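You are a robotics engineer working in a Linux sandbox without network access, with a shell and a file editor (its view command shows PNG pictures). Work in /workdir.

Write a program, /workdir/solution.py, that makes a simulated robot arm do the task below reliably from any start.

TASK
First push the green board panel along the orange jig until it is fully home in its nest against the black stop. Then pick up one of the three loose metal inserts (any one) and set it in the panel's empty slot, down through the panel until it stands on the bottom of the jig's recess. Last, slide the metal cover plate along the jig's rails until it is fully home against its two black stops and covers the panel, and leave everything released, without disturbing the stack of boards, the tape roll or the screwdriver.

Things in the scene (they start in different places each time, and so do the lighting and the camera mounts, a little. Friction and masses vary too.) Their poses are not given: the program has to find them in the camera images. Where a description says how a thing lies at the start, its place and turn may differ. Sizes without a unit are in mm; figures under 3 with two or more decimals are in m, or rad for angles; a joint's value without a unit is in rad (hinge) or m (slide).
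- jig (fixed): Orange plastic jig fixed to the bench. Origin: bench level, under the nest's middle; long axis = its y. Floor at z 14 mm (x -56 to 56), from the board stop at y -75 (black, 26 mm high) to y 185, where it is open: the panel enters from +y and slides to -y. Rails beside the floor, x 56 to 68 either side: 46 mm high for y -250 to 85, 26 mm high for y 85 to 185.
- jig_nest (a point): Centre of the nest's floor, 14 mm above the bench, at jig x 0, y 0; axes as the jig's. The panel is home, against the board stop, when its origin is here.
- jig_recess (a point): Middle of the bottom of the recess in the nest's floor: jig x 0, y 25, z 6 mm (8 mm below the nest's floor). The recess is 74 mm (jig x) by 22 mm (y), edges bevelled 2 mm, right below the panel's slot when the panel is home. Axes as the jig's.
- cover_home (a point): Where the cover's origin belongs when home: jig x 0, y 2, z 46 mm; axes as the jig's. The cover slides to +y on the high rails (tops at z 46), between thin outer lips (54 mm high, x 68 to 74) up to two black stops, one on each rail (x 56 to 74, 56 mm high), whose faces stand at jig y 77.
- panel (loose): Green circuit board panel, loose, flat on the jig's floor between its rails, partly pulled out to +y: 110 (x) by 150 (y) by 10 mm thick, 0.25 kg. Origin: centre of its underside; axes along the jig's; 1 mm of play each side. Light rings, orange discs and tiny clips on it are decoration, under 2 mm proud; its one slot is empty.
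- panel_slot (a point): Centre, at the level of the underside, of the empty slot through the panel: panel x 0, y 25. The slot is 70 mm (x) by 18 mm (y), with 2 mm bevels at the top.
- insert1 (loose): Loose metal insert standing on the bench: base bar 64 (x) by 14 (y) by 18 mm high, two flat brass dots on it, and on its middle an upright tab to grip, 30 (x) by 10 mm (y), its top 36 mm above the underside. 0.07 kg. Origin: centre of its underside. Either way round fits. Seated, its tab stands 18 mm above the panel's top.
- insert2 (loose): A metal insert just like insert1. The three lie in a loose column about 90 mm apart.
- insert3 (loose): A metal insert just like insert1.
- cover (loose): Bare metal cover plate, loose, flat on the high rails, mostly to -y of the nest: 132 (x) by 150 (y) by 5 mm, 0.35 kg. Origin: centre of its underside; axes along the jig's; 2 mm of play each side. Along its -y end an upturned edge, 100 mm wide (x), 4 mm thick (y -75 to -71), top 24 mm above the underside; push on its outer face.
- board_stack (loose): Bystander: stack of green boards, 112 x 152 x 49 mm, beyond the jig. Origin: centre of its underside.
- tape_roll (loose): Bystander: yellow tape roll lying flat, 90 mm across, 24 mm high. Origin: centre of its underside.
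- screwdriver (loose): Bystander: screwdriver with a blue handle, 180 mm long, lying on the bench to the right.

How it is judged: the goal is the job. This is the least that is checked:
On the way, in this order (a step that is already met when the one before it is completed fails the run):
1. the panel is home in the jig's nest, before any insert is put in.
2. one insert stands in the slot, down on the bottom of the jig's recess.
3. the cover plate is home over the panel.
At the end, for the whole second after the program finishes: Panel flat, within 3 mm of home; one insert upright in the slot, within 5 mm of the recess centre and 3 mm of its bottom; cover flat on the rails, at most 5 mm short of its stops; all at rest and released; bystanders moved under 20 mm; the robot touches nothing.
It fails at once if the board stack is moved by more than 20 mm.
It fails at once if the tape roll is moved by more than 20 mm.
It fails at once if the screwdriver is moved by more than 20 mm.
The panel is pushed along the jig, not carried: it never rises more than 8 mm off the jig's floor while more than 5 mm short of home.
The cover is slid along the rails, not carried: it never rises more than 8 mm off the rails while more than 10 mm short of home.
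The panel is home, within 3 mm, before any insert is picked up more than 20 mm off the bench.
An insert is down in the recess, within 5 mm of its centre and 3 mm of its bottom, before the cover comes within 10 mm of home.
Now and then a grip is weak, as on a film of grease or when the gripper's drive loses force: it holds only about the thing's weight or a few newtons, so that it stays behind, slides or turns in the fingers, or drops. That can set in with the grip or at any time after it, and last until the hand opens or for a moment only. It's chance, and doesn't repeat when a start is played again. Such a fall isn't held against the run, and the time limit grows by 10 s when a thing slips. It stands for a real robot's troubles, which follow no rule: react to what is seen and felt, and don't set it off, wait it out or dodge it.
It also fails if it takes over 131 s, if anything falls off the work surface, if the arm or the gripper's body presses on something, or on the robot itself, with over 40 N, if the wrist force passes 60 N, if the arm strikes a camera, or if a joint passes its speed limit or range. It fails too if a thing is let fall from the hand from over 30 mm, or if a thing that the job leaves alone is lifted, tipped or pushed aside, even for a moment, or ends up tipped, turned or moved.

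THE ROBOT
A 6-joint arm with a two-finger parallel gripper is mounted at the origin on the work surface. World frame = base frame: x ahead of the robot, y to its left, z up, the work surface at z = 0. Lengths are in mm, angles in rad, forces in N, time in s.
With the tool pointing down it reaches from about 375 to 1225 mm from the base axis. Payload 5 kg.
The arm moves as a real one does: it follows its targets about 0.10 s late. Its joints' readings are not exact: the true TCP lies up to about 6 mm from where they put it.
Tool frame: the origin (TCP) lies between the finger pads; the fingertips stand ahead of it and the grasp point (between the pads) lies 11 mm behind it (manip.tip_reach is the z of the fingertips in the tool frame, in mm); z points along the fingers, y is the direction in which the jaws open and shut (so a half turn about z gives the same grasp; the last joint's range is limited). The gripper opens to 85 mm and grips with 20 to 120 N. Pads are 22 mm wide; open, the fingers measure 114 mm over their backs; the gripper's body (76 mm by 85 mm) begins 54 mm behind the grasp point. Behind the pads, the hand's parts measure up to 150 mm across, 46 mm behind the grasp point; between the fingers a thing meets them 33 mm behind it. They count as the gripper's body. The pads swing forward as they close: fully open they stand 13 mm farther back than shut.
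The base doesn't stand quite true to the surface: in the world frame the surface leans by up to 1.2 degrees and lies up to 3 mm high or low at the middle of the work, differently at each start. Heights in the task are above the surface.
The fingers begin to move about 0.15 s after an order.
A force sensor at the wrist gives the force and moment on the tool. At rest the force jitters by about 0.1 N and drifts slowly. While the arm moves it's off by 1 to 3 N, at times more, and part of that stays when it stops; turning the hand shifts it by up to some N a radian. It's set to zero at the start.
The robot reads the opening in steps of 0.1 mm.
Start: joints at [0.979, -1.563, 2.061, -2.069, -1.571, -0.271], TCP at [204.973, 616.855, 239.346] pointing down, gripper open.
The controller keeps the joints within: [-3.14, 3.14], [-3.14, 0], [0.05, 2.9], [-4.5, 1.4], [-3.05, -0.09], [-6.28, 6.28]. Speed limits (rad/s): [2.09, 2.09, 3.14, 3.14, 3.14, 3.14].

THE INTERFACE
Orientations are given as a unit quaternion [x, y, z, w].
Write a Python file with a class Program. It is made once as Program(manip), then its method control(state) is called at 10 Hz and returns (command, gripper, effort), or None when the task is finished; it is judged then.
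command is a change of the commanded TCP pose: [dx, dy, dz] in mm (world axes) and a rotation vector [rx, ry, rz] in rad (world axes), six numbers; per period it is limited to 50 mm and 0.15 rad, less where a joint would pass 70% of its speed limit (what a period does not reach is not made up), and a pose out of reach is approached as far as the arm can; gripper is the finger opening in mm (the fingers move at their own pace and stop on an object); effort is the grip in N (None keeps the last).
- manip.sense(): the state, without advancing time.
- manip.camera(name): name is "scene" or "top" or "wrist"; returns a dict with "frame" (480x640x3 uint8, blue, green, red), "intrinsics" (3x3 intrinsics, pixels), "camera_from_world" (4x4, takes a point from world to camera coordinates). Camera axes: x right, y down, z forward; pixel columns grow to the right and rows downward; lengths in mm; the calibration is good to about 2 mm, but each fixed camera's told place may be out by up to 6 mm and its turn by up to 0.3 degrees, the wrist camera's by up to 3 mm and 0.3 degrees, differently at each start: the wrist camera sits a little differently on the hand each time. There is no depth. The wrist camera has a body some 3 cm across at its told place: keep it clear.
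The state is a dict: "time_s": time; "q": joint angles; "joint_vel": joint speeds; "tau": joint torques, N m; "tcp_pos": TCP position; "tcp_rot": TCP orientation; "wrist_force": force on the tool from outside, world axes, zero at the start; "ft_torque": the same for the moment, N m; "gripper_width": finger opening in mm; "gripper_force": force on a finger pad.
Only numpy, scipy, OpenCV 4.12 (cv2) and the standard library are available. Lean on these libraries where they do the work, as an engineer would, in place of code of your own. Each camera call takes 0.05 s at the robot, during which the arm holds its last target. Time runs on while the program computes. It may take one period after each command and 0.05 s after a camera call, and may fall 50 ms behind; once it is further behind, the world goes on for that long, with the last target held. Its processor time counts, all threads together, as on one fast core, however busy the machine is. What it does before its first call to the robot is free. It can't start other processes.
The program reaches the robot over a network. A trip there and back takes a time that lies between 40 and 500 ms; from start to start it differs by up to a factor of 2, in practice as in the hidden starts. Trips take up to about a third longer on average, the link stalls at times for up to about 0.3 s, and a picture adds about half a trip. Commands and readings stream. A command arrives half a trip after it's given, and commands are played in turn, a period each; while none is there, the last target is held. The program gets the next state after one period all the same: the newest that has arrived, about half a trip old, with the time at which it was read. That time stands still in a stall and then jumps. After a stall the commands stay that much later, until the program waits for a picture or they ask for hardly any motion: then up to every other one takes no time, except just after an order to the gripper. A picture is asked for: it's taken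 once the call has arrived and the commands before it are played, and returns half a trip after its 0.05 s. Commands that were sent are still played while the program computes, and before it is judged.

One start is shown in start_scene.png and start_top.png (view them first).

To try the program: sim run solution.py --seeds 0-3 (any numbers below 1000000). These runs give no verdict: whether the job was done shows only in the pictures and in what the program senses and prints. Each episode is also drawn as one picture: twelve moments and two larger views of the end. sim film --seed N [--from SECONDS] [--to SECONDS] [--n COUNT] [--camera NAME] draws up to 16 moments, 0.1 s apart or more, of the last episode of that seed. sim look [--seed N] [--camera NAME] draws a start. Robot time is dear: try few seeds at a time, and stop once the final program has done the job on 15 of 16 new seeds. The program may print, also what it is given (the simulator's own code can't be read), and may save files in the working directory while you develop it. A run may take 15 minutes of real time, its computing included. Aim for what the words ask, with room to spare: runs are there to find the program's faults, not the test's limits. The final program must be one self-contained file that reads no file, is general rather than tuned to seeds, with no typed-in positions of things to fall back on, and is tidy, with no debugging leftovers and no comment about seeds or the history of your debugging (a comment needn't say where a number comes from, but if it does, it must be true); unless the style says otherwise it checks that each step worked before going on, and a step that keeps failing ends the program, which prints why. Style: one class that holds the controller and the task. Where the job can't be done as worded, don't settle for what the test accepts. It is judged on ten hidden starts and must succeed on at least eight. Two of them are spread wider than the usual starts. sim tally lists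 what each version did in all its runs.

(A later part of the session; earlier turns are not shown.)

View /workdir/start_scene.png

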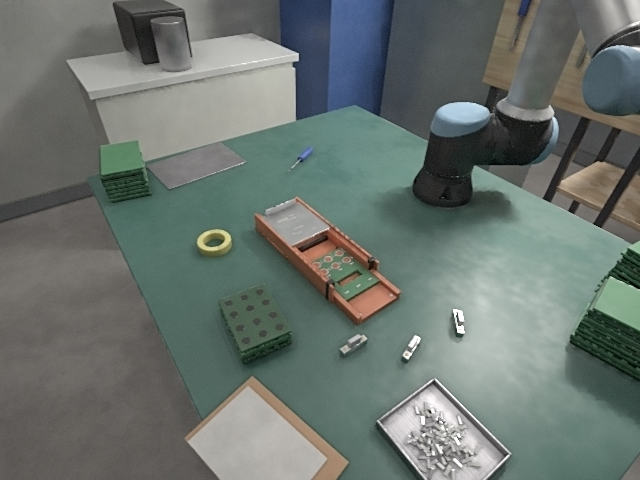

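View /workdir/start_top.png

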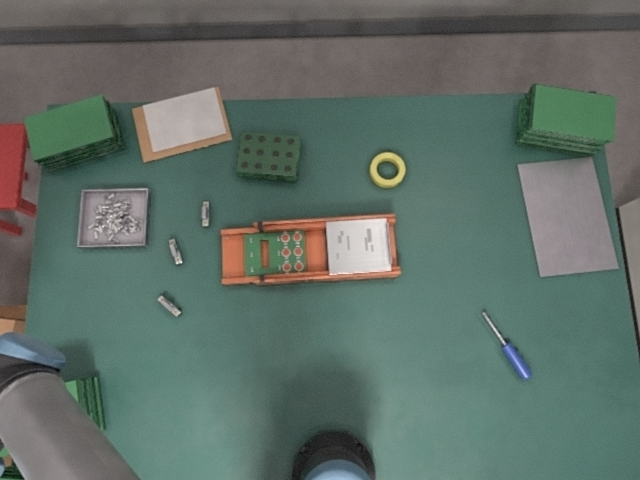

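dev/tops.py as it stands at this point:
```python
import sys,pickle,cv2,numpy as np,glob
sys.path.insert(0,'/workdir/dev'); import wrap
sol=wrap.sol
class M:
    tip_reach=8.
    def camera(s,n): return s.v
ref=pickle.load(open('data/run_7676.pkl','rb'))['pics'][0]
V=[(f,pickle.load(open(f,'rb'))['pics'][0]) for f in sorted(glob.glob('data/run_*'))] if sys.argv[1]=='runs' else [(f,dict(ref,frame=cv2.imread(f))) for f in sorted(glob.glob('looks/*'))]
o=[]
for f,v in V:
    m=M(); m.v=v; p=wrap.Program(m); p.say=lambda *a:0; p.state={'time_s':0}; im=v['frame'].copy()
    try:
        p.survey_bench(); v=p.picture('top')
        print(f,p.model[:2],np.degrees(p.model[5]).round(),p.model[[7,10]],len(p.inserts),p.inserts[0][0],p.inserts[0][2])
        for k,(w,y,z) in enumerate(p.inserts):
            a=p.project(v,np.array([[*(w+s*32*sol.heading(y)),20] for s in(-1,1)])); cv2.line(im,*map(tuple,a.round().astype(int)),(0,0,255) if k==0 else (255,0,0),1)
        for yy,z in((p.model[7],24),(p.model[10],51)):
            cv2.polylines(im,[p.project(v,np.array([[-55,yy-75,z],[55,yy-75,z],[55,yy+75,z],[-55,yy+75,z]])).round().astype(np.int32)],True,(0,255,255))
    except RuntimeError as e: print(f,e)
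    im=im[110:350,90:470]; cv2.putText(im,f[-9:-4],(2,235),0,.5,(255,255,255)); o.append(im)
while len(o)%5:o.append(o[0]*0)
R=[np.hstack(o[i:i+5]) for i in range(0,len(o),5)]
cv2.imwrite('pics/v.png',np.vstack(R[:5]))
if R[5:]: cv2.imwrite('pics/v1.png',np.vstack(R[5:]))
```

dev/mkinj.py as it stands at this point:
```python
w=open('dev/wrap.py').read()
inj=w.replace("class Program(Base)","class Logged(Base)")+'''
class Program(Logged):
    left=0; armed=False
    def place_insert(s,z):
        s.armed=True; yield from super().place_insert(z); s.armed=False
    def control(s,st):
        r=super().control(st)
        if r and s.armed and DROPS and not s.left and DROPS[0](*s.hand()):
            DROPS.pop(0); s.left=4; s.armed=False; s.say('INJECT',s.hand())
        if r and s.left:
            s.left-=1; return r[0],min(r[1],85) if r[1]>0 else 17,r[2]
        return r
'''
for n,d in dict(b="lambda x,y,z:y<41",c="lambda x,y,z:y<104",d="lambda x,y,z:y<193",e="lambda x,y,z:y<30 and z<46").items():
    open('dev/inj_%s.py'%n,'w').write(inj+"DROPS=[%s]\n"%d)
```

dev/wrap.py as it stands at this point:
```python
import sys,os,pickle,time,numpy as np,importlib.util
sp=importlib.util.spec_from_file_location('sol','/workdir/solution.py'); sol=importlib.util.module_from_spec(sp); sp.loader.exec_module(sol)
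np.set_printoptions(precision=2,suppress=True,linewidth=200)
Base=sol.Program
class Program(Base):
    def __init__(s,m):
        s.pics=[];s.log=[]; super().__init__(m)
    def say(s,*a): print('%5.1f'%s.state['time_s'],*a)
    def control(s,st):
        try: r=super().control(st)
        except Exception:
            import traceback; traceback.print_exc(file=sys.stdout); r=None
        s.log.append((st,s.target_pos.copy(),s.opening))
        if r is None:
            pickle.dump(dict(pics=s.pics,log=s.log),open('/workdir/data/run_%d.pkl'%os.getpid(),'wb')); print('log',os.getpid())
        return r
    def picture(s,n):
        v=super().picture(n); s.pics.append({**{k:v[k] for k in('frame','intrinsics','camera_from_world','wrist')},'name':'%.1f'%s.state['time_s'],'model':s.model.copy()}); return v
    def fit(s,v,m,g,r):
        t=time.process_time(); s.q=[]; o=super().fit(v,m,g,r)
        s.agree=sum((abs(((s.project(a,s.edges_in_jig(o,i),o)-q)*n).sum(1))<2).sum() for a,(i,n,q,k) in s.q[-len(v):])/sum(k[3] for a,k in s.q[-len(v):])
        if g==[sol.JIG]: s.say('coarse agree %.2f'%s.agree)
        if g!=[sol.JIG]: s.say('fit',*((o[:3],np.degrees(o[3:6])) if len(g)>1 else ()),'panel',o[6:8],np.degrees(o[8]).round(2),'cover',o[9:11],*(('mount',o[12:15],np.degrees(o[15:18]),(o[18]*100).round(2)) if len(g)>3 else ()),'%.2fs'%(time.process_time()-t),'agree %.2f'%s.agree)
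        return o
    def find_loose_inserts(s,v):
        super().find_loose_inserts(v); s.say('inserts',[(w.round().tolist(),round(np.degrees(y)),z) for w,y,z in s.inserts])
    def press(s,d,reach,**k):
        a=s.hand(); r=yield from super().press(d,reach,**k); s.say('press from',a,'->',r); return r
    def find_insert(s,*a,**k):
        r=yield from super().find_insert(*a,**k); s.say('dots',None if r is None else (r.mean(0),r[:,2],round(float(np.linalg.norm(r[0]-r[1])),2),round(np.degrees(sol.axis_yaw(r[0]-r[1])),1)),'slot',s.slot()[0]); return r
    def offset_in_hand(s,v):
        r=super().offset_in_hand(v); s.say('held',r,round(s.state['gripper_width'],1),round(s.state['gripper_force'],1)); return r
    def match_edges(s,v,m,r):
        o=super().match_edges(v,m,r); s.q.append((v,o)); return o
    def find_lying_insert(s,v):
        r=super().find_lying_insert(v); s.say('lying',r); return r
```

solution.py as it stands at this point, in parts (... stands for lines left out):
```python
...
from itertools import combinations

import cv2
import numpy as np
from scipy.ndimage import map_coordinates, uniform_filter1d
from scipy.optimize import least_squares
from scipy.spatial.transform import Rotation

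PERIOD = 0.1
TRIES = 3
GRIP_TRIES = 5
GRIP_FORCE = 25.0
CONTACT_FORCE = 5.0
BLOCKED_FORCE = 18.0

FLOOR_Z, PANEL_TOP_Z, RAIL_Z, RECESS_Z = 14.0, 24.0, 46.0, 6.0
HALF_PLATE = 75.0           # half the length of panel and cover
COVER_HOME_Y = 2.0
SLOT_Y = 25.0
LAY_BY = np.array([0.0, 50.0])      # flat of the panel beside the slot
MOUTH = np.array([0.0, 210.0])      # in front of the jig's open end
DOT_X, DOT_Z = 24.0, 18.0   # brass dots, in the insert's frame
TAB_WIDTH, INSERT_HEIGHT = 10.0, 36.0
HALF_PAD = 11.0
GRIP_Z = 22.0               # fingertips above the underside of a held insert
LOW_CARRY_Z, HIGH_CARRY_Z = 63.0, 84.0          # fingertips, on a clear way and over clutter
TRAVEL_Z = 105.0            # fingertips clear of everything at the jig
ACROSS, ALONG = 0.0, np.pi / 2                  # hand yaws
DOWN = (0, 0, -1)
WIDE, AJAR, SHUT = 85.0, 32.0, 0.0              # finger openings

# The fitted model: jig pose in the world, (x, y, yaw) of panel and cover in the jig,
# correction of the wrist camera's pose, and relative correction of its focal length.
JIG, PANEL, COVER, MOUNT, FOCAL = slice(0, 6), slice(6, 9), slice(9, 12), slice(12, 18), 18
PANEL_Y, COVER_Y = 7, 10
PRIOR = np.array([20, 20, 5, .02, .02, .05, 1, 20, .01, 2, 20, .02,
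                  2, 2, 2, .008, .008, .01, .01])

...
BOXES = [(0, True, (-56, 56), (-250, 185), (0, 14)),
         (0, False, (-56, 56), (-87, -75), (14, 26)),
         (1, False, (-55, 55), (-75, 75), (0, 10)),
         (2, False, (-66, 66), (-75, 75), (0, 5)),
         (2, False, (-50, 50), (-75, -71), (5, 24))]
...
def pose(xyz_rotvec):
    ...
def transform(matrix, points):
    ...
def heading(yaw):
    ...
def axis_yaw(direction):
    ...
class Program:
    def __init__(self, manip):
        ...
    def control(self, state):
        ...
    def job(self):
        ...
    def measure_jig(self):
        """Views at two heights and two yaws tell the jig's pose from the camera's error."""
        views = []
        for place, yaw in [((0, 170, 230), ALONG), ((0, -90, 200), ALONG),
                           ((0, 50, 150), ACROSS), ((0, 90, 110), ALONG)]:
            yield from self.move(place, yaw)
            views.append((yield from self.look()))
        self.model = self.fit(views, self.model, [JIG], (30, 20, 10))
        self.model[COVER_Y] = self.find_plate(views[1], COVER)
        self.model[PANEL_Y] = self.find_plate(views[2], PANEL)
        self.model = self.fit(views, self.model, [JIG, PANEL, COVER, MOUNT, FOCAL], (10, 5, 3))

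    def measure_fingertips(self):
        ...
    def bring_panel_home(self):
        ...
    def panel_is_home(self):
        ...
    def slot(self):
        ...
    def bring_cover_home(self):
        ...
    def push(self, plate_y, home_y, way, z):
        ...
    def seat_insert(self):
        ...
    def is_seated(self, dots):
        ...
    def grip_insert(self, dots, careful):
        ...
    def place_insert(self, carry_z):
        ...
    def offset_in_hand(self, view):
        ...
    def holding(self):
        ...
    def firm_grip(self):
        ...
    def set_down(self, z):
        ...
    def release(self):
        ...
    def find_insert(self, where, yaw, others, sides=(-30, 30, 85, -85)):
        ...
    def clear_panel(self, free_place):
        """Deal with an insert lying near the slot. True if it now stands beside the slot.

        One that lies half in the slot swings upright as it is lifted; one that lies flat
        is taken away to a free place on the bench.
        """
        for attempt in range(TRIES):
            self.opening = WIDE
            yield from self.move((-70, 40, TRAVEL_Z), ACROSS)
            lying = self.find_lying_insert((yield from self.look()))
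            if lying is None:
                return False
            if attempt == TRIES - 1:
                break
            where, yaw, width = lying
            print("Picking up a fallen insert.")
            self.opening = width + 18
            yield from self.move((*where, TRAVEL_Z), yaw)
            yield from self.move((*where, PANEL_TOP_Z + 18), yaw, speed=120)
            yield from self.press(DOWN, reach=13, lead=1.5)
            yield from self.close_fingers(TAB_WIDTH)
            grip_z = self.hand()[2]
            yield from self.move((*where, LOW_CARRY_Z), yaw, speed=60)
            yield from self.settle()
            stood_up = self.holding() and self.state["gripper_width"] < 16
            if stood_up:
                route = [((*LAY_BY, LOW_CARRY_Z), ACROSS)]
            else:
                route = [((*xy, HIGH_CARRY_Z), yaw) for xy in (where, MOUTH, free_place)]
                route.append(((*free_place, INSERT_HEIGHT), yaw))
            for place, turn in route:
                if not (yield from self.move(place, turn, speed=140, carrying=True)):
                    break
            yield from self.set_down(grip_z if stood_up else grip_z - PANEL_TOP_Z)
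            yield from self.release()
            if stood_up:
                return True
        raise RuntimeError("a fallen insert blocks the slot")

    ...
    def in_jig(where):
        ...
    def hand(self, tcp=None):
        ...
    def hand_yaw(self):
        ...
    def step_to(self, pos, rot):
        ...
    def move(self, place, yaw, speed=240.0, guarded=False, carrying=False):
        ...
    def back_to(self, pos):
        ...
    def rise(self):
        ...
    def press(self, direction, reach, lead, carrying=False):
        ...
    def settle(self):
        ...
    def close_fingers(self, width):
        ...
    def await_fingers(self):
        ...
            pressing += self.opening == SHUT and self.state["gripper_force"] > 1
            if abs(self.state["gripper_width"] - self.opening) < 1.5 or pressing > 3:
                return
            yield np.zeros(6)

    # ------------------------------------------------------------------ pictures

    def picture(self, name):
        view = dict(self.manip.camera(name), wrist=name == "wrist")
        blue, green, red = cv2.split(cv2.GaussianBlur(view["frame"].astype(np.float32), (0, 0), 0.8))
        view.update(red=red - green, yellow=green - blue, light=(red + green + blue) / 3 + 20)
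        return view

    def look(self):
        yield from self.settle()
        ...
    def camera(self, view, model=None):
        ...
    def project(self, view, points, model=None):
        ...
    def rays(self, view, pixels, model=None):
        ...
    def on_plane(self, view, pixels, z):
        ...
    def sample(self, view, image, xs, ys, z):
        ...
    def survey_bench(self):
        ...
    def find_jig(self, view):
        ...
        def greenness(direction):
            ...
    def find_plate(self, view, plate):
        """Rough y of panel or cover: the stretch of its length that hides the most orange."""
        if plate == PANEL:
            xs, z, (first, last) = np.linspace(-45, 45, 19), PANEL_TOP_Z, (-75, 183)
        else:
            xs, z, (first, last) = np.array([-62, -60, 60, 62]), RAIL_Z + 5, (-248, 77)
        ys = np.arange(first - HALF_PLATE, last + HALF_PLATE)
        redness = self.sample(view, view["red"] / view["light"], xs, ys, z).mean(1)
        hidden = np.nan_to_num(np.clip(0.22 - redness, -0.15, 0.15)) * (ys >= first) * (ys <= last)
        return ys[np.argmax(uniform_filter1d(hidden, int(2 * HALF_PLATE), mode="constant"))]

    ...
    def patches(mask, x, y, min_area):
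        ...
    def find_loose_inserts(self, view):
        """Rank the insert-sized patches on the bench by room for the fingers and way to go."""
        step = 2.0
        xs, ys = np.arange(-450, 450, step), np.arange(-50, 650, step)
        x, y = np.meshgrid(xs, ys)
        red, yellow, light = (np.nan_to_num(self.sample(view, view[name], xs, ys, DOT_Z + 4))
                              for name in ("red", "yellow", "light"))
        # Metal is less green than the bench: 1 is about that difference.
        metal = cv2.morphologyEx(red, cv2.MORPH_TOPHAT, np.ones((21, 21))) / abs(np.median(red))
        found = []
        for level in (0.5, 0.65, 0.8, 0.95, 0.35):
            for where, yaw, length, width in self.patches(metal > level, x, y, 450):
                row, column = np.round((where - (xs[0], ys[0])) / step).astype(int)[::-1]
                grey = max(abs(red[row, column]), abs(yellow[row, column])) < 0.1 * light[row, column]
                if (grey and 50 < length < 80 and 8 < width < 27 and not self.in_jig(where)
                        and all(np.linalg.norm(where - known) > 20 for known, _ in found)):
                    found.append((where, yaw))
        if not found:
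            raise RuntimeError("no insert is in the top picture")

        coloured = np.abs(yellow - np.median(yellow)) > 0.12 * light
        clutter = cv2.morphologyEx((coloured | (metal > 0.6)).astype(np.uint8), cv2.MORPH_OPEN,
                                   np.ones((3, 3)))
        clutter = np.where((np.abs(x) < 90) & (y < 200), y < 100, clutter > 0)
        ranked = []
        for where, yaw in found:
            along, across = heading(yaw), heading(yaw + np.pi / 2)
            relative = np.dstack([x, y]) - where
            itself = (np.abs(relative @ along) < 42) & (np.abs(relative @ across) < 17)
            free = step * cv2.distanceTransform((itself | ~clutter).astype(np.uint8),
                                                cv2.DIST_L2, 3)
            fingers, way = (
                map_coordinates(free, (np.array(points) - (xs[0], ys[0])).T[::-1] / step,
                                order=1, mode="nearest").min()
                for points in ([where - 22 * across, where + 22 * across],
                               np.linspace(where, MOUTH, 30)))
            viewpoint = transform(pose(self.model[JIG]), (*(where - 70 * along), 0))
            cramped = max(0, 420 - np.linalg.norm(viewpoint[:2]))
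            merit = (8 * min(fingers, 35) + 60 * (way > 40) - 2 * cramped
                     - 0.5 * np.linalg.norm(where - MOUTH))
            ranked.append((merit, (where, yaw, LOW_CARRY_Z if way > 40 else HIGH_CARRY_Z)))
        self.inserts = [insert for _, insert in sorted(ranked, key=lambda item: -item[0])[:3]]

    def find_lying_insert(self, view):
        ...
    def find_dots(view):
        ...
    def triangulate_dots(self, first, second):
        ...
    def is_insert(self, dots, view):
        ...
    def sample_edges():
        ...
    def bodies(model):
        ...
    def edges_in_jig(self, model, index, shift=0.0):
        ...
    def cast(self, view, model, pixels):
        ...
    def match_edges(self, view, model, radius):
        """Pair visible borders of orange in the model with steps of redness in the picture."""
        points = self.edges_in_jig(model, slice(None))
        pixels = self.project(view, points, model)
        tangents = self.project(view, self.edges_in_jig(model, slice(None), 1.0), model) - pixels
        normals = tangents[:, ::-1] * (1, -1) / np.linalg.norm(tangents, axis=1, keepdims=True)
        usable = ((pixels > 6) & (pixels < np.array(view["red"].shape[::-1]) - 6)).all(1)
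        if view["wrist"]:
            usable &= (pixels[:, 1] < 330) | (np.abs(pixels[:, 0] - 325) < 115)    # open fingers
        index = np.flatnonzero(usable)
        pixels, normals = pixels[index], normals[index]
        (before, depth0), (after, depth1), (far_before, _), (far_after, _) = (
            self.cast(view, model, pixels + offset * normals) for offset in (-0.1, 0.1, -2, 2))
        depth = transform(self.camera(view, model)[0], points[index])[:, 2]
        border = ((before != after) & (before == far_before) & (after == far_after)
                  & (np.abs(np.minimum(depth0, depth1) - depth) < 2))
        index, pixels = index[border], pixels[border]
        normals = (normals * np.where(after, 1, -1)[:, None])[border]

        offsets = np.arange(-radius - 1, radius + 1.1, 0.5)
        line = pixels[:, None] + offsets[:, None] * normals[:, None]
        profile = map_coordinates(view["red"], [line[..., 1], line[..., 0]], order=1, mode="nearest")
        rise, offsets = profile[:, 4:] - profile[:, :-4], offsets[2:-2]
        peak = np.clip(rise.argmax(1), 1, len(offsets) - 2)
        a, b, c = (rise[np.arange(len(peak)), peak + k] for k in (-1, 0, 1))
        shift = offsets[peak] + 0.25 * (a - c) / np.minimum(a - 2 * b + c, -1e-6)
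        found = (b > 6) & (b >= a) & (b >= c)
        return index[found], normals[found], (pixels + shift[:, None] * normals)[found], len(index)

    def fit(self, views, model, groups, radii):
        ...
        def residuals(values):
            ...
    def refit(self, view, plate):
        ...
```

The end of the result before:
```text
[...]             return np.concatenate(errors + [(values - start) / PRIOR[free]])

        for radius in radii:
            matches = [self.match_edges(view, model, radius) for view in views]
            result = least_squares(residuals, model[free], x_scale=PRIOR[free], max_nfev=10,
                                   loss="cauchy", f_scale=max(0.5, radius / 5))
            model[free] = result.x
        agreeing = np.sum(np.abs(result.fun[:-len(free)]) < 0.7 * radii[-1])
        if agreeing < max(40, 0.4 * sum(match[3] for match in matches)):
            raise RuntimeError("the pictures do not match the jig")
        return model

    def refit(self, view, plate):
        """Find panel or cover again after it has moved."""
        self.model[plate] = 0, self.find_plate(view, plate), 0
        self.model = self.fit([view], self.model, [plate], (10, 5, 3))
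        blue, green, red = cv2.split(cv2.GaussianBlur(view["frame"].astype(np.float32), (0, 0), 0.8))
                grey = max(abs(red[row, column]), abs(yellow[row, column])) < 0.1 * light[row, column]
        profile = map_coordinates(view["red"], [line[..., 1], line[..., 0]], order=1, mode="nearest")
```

```bash
cd /workdir; python3 - <<'E'
s=open('solution.py').read()
def rep(a,b):
    global s
    assert s.count(a)==1,(s.count(a),a); s=s.replace(a,b)
def sect(a,b,new):
    global s
    i=s.index(a); j=s.index(b,i); s=s[:i]+new+s[j:]
sect("PERIOD = 0.1","# The fitted model",'''PERIOD = 0.1
TRIES, GRIP_TRIES = 3, 5
GRIP_FORCE, CONTACT_FORCE, BLOCKED_FORCE = 25.0, 5.0, 18.0

# The parts.
FLOOR_Z, PANEL_TOP_Z, RAIL_Z, RECESS_Z = 14.0, 24.0, 46.0, 6.0
HALF_PLATE = 75.0                       # half the length of panel and cover
COVER_HOME_Y, SLOT_Y = 2.0, 25.0
TAB_WIDTH, INSERT_HEIGHT = 10.0, 36.0
DOT_X, DOT_Z = 24.0, 18.0               # brass dots, in the insert's frame

# The hand and its ways.
HALF_PAD = 11.0
WIDE, AJAR, SHUT = 85.0, 32.0, 0.0      # finger openings
ACROSS, ALONG = 0.0, np.pi / 2          # yaws
DOWN = (0, 0, -1)
GRIP_Z = 22.0                           # fingertips above the underside of a held insert
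LOW_CARRY_Z, HIGH_CARRY_Z = 63.0, 84.0  # carrying on a clear way, and over clutter
TRAVEL_Z = 105.0                        # clear of everything at the jig
MOUTH = np.array([0.0, 210.0])          # in front of the jig's open end
LAY_BY = np.array([0.0, 50.0])          # flat of the panel beside the slot

''')
rep("74.01","74")
rep("Views at two heights and two yaws","Views at several heights and two yaws")
rep("np.clip(0.22 - redness, -0.15, 0.15)) * (ys >= first) * (ys <= last)","np.clip(0.22 - redness, -0.15, 0.4)) * (ys >= first) * (ys <= last)")
rep('''        blue, green, red = cv2.split(cv2.GaussianBlur(view["frame"].astype(np.float32), (0, 0), 0.8))
''','''        smooth = cv2.GaussianBlur(view["frame"].astype(np.float32), (0, 0), 0.8)
        blue, green, red = cv2.split(smooth)
''')
rep('''    def picture(self, name):
''','''    def picture(self, name):
        """A camera's picture, with its redness, yellowness and lightness as images."""
''')
rep('''profile = map_coordinates(view["red"], [line[..., 1], line[..., 0]], order=1, mode="nearest")''','''profile = map_coordinates(view["red"], line.transpose(2, 0, 1)[::-1], order=1,
                                  mode="nearest")''')
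rep('''                row, column = np.round((where - (xs[0], ys[0])) / step).astype(int)[::-1]
                grey = max(abs(red[row, column]), abs(yellow[row, column])) < 0.1 * light[row, column]
''','''                middle = tuple(cells([where]))
                grey = np.abs([red[middle], yellow[middle]]).max() < 0.1 * light[middle].item()
''')
rep('''        # Metal is less green''','''
        def cells(points):
            index = np.round((np.array(points) - (xs[0], ys[0])) / step).astype(int)
            return np.clip(index, 0, (len(xs) - 1, len(ys) - 1)).T[::-1]

        def room(obstacles, points):
            free = cv2.distanceTransform((~obstacles).astype(np.uint8), cv2.DIST_L2, 3)
            return step * free[tuple(cells(points))].min()

        # Metal is less green''')
sect("        clutter = np.where((np.abs(x) < 90)","            viewpoint = ",'''        clutter = (clutter > 0) | ((np.abs(x) < 74) & (y < 185))
        low_end = (np.abs(x) < 90) & (100 < y) & (y < 200)
        ranked = []
        for where, yaw in found:
            along, across = heading(yaw), heading(yaw + np.pi / 2)
            relative = np.dstack([x, y]) - where
            around = clutter & ((np.abs(relative @ along) > 42) | (np.abs(relative @ across) > 17))
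            fingers = room(around, [where - 22 * across, where + 22 * across])
            way = room(around & ~low_end, np.linspace(where, MOUTH, 30))
''')
open('solution.py','w').write(s)
w=open('dev/wrap.py').read().replace("class Program(Base)","class Logged(Base)")
open('dev/inj_flat.py','w').write(w+'''
class Program(Logged):
    first=True
    def place_insert(s,z):
        if not s.first: return (yield from super().place_insert(z))
        s.first=False
        yield from s.move((*s.hand()[:2],84),s.hand_yaw()); yield from s.move((0,66,84),0.); yield from s.move((0,66,47),0.,speed=100)
        s.opening=32; yield from s.await_fingers(); yield from s.move((0,66,70),0.); s.opening=0
        yield from s.move((0,90,70),0.); yield from s.move((0,90,55),0.); yield from s.move((0,60,55),0.,speed=60); yield from s.move((0,50,63),0.); s.say('TOPPLED')
''')
open('dev/inj_shift.py','w').write(w+'''
class Program(Logged):
    first=True
    def grip_insert(s,dots,careful):
        if s.first: dots=dots+np.r_[3*sol.heading(sol.axis_yaw(dots[1]-dots[0])),6]; s.first=False
        return (yield from super().grip_insert(dots,careful))
''')
E
awk 'length>100' solution.py; export OMP_NUM_THREADS=1; python3 dev/tops.py looks | awk '{$1=substr($1,7,3); print}' | column -c 220; sim run dev/inj_flat.py --seeds 139; sim run dev/inj_shift.py --seeds 128
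```

```text
seed 139: stopped at 131.01 s: out of time (131.01 s, 0.55 s of it while the program computed)
  peaks (forces smoothed over 0.04 s; joint_speed as a share of its limit): {'wrist_N': 17.03, 'joint_speed': 0.47}
  printed:
      0.0 fit [617.57 -95.08   0.02] [  0.01  -0.2  -10.51] panel [ 0.   33.87] 0.0 cover [   0.   -126.81] 0.09s agree 0.98
      0.0 inserts [([-65.0, 302.0], 2, 63.0), ([-145.0, 430.0], 21, 84.0), ([-228.0, 383.0], 23, 84.0)]
     14.6 coarse agree 0.75
     14.6 fit [610.09 -87.31  -0.95] [  0.59   0.53 -10.32] panel [ 0.09 34.47] -0.03 cover [   0.99 -126.01] mount [-2.55  0.11  0.07] [-0.04  0.63 -0.47] 0.08 0.36s agree 0.88
     22.1 press from [  0.   104.47  32.  ] -> [  0.11 104.46  24.43]
     27.8 press from [ 0. 89. 18.] -> [-0.03 86.2  18.04]
     31.5 fit panel [-0.15  0.13] -0.19 cover [   0.99 -126.01] 0.04s agree 0.85
     35.9 dots (array([-62.88, 303.44,  17.37]), array([17.45, 17.29]), 47.86, np.float64(0.9)) slot [-0.07 25.13]
     46.1 TOPPLED
     54.6 dots None slot [-0.07 25.13]
     56.5 lying (array([-1.  , 42.63]), np.float64(0.0025848286465777193), np.float64(37.504522167350764))
    Picking up a fallen insert.
     64.3 press from [-1.   42.63 42.  ] -> None
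     83.2 press from [-65.29 302.19  36.  ] -> None
     85.3 press from [-65.29 302.19   6.5 ] -> [-65.06 302.27   4.42]
     89.4 lying None
     93.8 dots None slot [-0.07 25.13]
    No upright insert here; taking another one.
     97.4 dots (array([-142.03,  431.28,   17.47]), array([17.61, 17.33]), 47.86, np.float64(21.4)) slot [-0.07 25.13]
    109.8 held [-0.3  -0.61] 9.2 25.8
    118.7 press from [ 0.24 25.74 48.  ] -> None
    120.2 press from [ 0.24 25.74 29.5 ] -> [ 0.42 25.7  28.43]
    124.8 fit panel [-0.24  0.24] -0.17 cover [   0.99 -126.01] 0.10s agree 0.87
    124.8 dots (array([ 0.42, 25.55, 23.8 ]), array([23.83, 23.77]), 48.01, np.float64(-0.6)) slot [-0.16 25.24]
seed 139 drawn, picture: /workdir/pics/film_22_139.png
1 run
seed 128: ran (80.94 s, 0.62 s of it while the program computed)
  peaks (forces smoothed over 0.04 s; joint_speed as a share of its limit): {'wrist_N': 30.12, 'joint_speed': 0.52}
  printed:
      0.0 fit [462.79  78.13   8.31] [ 0.14  0.6  -2.22] panel [ 0.   58.91] 0.0 cover [   0.   -141.08] 0.10s agree 0.99
      0.0 inserts [([58.0, 284.0], -77, 63.0), ([127.0, 155.0], -73, 63.0), ([129.0, 81.0], 70, 84.0)]
     14.0 coarse agree 0.72
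     14.0 fit [461.58  81.34  -3.03] [ 0.34  0.67 -2.03] panel [-0.07 59.  ] 0.08 cover [   0.44 -141.37] mount [ 0.8  -1.61 -0.23] [ 0.22  0.26 -0.36] 0.58 0.48s agree 0.83
     21.1 press from [  0. 129.  32.] -> [  0.13 129.01  26.96]
     28.9 press from [ 0. 89. 18.] -> [-0.13 85.24 17.98]
     32.6 fit panel [ 0.87 -0.51] 0.05 cover [   0.44 -141.37] 0.05s agree 0.85
     38.4 dots (array([ 59.15, 285.74,  18.48]), array([18.77, 18.19]), 48.02, np.float64(-74.2)) slot [ 0.85 24.49]
     48.4 held [-0.87 -0.67] 9.0 28.1
     57.3 press from [ 1.72 25.16 48.  ] -> [ 1.91 25.15 34.12]
     62.6 fit panel [ 0.7  -0.43] 0.01 cover [   0.44 -141.37] 0.06s agree 0.93
     62.6 dots (array([-0.81, 24.91, 24.17]), array([24.08, 24.25]), 48.01, np.float64(-0.5)) slot [ 0.7  24.57]
     76.2 press from [  0. -87.  49.] -> [  0.12 -83.66  49.1 ]
     78.7 fit panel [ 0.7  -0.43] 0.01 cover [0.39 2.09] 0.05s agree 0.91
    Done: panel home, insert seated, cover home.
    log 28198
seed 128 drawn, picture: /workdir/pics/film_23_128.png
1 run
bash: column: command not found
```

```bash
cd /workdir; python3 - <<'E'
s=open('solution.py').read()
def rep(a,b):
    global s
    assert s.count(a)==1,(s.count(a),a); s=s.replace(a,b)
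rep('''            stood_up = self.holding() and self.state["gripper_width"] < 16
''','''            stood_up = self.holding() and self.state["gripper_width"] < 16
            flat = self.state["gripper_width"] > INSERT_HEIGHT - 3
''')
rep("route.append(((*free_place, INSERT_HEIGHT), yaw))","route.append(((*free_place, 12 if flat else INSERT_HEIGHT), yaw))")
open('solution.py','w').write(s)
E
sed -i 's/np.r_\[3\*/np.r_[-4*/; s/dots\[0\])),6\]/dots[0])),1]/' dev/inj_shift.py
export OMP_NUM_THREADS=1; python3 dev/tops.py looks | awk '{$1=substr($1,7,3); print}' | paste - - ; sim run dev/inj_flat.py --seeds 139 | tail -19; sim run dev/inj_shift.py --seeds 112
```

```text
100 [549.22 99.39] -9.0 [ 59.48 -133.74] 3 [-79.28 243.7 ] 63.0	101 [477.38 -42.82] 3.0 [ 75.66 -120.06] 3 [-28.47 258.4 ] 63.0
102 [ 425.07 -100.83] -2.0 [ 52.83 -118.62] 3 [ 82. 425.01] 63.0	103 [529.76 90.36] 11.0 [ 34.09 -132.81] 3 [102.57 299.44] 63.0
104 [531.15 -35.15] -8.0 [ 66.79 -135.6 ] 3 [ 69.21 287.94] 63.0	105 [563.32 99.26] -0.0 [ 40.26 -137.66] 3 [-17.18 270.15] 63.0
106 [608.81 10.48] 2.0 [ 35.94 -148.64] 3 [ 8.78 247.36] 63.0	107 [499.71 -9.83] 8.0 [ 33.4 -154.13] 3 [-74.68 275.54] 63.0
108 [ 558.84 -118.62] -5.0 [ 32.89 -144.7 ] 3 [-138.17 305.69] 63.0	109 [607.69 -39.11] -4.0 [ 39.08 -139.36] 3 [ -4.48 353.23] 63.0
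110 [654.78 72.48] 2.0 [ 73.78 -156.41] 3 [-144.23 230.81] 63.0	111 [562.29 -61.82] 6.0 [ 34.75 -147.26] 3 [ -3.07 299.76] 63.0
112 [611.55 133.7 ] -11.0 [ 54.75 -149.85] 3 [-65.14 249.82] 63.0	113 [494.69 -38.25] -0.0 [ 79.17 -160.38] 3 [ 21.09 254.82] 63.0
114 [ 531.17 -140.87] 6.0 [ 59.64 -124.38] 3 [-81.34 392.15] 63.0	115 [577.38 -93.22] 11.0 [ 34.08 -154.57] 3 [ 60.81 312.34] 63.0
116 [512.54 -52.62] 14.0 [ 59.03 -145.16] 3 [ 7.01 299.9 ] 63.0	117 [615.63 -0.83] -1.0 [ 44.86 -151.05] 3 [-94.26 321.66] 63.0
118 [467.97 91.99] -4.0 [ 31.18 -144.72] 3 [ 84.94 240.29] 63.0	119 [492.84 -59.73] -8.0 [ 30.63 -138.65] 3 [-113.94 286.7 ] 63.0
120 [592.47 -21.11] 6.0 [ 57.11 -119.92] 3 [ 9.56 328.73] 63.0	121 [513.76 56.39] 5.0 [ 68.98 -152.07] 3 [-44.33 275.88] 63.0
122 [687.06 -77.98] -4.0 [ 54.48 -124.18] 3 [-122.1 278.21] 63.0	123 [ 568.96 -103.5 ] -6.0 [ 69.3 -128.14] 3 [-82.22 386.1 ] 63.0
124 [632.41 63.31] 8.0 [ 76.13 -144.01] 3 [-142.93 161.2 ] 63.0	125 [675.06 -88.61] -5.0 [ 67.84 -146.75] 3 [-59.37 308.7 ] 63.0
126 [473.02 -56.67] 14.0 [ 34.39 -139.53] 3 [ 64.56 314.45] 63.0	127 [488.52 -8.53] 11.0 [ 58.67 -147.59] 3 [ 65.59 284.49] 63.0
128 [468.04 100.58] -1.0 [ 58.91 -141.04] 3 [ 58.14 284.36] 63.0	129 [ 604.79 -100.75] 13.0 [ 67.55 -122.63] 3 [ 52.07 342.5 ] 63.0
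130 [ 572.81 -135.58] -2.0 [ 50.96 -133.55] 3 [ -2.32 399.03] 63.0	131 [604.66 71.91] -8.0 [ 78.5 -135.19] 3 [-40.84 246.37] 63.0
132 [525.65 -39.2 ] 13.0 [ 59.31 -120.43] 3 [ 50.48 312.72] 63.0	133 [ 476.9 -115.1] -4.0 [ 40.66 -138.62] 3 [160.04 309.49] 63.0
134 [ 490.19 -116.38] 9.0 [ 68.1 -154.53] 3 [-13.9 431.08] 63.0	135 [553.09 90.22] 15.0 [ 37.91 -126.25] 3 [ 76.96 240.6 ] 63.0
136 [ 584.9 -109.59] -2.0 [ 54.52 -155.65] 3 [ 28.91 335.88] 63.0	137 [582.27 43.1 ] 6.0 [ 52.79 -160.84] 3 [ 41.94 284.75] 63.0
138 [501.26 93.88] 14.0 [ 58.85 -157.02] 3 [ 58.49 259.78] 63.0	139 [597.16 -73.56] -11.0 [ 33.82 -126.93] 3 [-65.38 302.1 ] 63.0
140 [518.28 -55.15] -5.0 [ 57.22 -156.01] 3 [ 28.88 297.23] 63.0	141 [649.73 -66.64] -7.0 [ 58.66 -139.82] 3 [-170.7 298.43] 63.0
142 [444.91 -49.78] 14.0 [ 74.39 -145.98] 3 [147.68 275.66] 63.0	143 [602.38 -10.76] 6.0 [ 73.71 -144.1 ] 3 [ 76.77 251.72] 63.0
144 [464.72 -86.03] -8.0 [ 32.99 -141.39] 3 [-26.54 394.7 ] 63.0	145 [417.18 -6.56] -8.0 [ 63.16 -150.33] 3 [ 59.14 286.74] 63.0
146 [433.49 -59.29] 5.0 [ 37.09 -159.45] 3 [ 4.93 416.18] 63.0	147 [613.56 -61.08] 3.0 [ 43.85 -146.25] 3 [-109.46 301.86] 63.0
     46.2 TOPPLED
     54.6 dots None slot [ 0.02 25.15]
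     56.5 lying (array([-0.94, 42.52]), np.float64(0.004512268058951552), np.float64(37.68312998447086))
    Picking up a fallen insert.
     64.6 press from [-0.94 42.52 42.  ] -> None
     74.5 press from [-65.29 302.19  12.  ] -> None
     76.7 press from [-65.29 302.19   6.5 ] -> [-65.11 302.25   4.44]
     80.6 lying None
     85.0 dots None slot [ 0.02 25.15]
    No upright insert here; taking another one.
     88.5 dots (array([-142.05,  431.29,   17.36]), array([17.43, 17.29]), 47.89, np.float64(21.4)) slot [ 0.02 25.15]
    100.9 held [-0.39 -0.59] 9.2 25.8
    109.8 press from [ 0.41 25.74 48.  ] -> None
    111.3 press from [ 0.41 25.74 29.5 ] -> [ 0.58 25.72 28.34]
    116.2 fit panel [-0.2   0.26] -0.22 cover [   1.01 -125.98] 0.10s agree 0.87
    116.2 dots (array([ 0.57, 25.56, 23.75]), array([23.78, 23.72]), 48.03, np.float64(-0.6)) slot [-0.11 25.26]
    128.5 press from [ -0. -87.  49.] -> [  0.13 -83.13  49.11]
seed 139 drawn, picture: /workdir/pics/film_24_139.png
1 run
seed 112: ran (136.78 s, 0.92 s of it while the program computed)
  peaks (forces smoothed over 0.04 s; joint_speed as a share of its limit): {'wrist_N': 21.76, 'joint_speed': 0.51}
  printed:
      0.0 fit [617.41 119.72   3.24] [  0.25  -2.14 -11.71] panel [ 0.  54.7] 0.0 cover [   0.   -149.76] 0.11s agree 0.99
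      0.0 inserts [([-65.0, 250.0], -21, 63.0), ([-147.0, 232.0], -64, 84.0), ([-2.0, 642.0], -4, 84.0)]
     13.9 coarse agree 0.64
     13.9 fit [613.6  118.57  -2.28] [ -0.33  -1.01 -11.78] panel [ 0.06 54.67] -0.01 cover [   0.85 -151.21] mount [ 0.31 -1.38 -0.36] [ 0.07  0.39 -0.73] -0.18 0.45s agree 0.91
     22.3 press from [  0.   124.67  32.  ] -> [  0.14 124.7   24.36]
     29.4 press from [-0. 89. 18.] -> [-0.13 85.57 18.02]
     33.4 fit panel [ 0.26 -0.48] -0.03 cover [   0.85 -151.21] 0.04s agree 0.86
     38.1 dots (array([-63.8 , 251.84,  17.63]), array([17.61, 17.66]), 47.93, np.float64(-23.3)) slot [ 0.27 24.52]
     47.4 held [ 4.06 -0.74] 9.2 25.9
    The insert has shifted in the fingers.
     56.0 press from [-0. 50. 63.] -> None
     57.3 press from [-0.  50.  47.5] -> [ 0.15 50.03 46.57]
     62.0 fit panel [ 0.06 -0.46] -0.06 cover [   0.85 -151.21] 0.06s agree 0.93
     62.0 dots (array([ 4.2 , 49.79, 41.81]), array([41.83, 41.8 ]), 47.88, np.float64(-0.5)) slot [ 0.09 24.54]
     71.6 press from [ 4.2  49.79 61.81] -> None
     74.6 held [ 1.65 -0.75] 8.9 31.1
    The insert has shifted in the fingers.
     82.5 press from [-0. 50. 63.] -> [ 0.12 50.03 50.48]
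     87.5 fit panel [ 0.06 -0.46] -0.07 cover [   0.85 -151.21] 0.07s agree 0.93
     87.5 dots (array([ 0.28, 49.82, 42.1 ]), array([42.14, 42.06]), 47.82, np.float64(-0.6)) slot [ 0.1  24.54]
     97.2 press from [ 0.28 49.82 62.1 ] -> None
    100.2 held [-0.17 -0.78] 9.6 15.3
    110.2 press from [ 0.27 25.33 48.  ] -> None
    113.4 press from [ 0.27 25.33 29.5 ] -> None
    118.5 fit panel [ 0.05 -0.43] -0.07 cover [   0.85 -151.21] 0.07s agree 0.87
    118.5 dots (array([ 0.32, 25.2 , 24.08]), array([23.99, 24.17]), 47.86, np.float64(-0.6)) slot [ 0.08 24.57]
    132.3 press from [ -0. -87.  49.] -> [  0.06 -83.59  49.01]
    134.6 fit panel [ 0.05 -0.43] -0.07 cover [0.15 2.09] 0.09s agree 0.92
    Done: panel home, insert seated, cover home.
    log 30782
seed 112 drawn, picture: /workdir/pics/film_25_112.png
1 run
```

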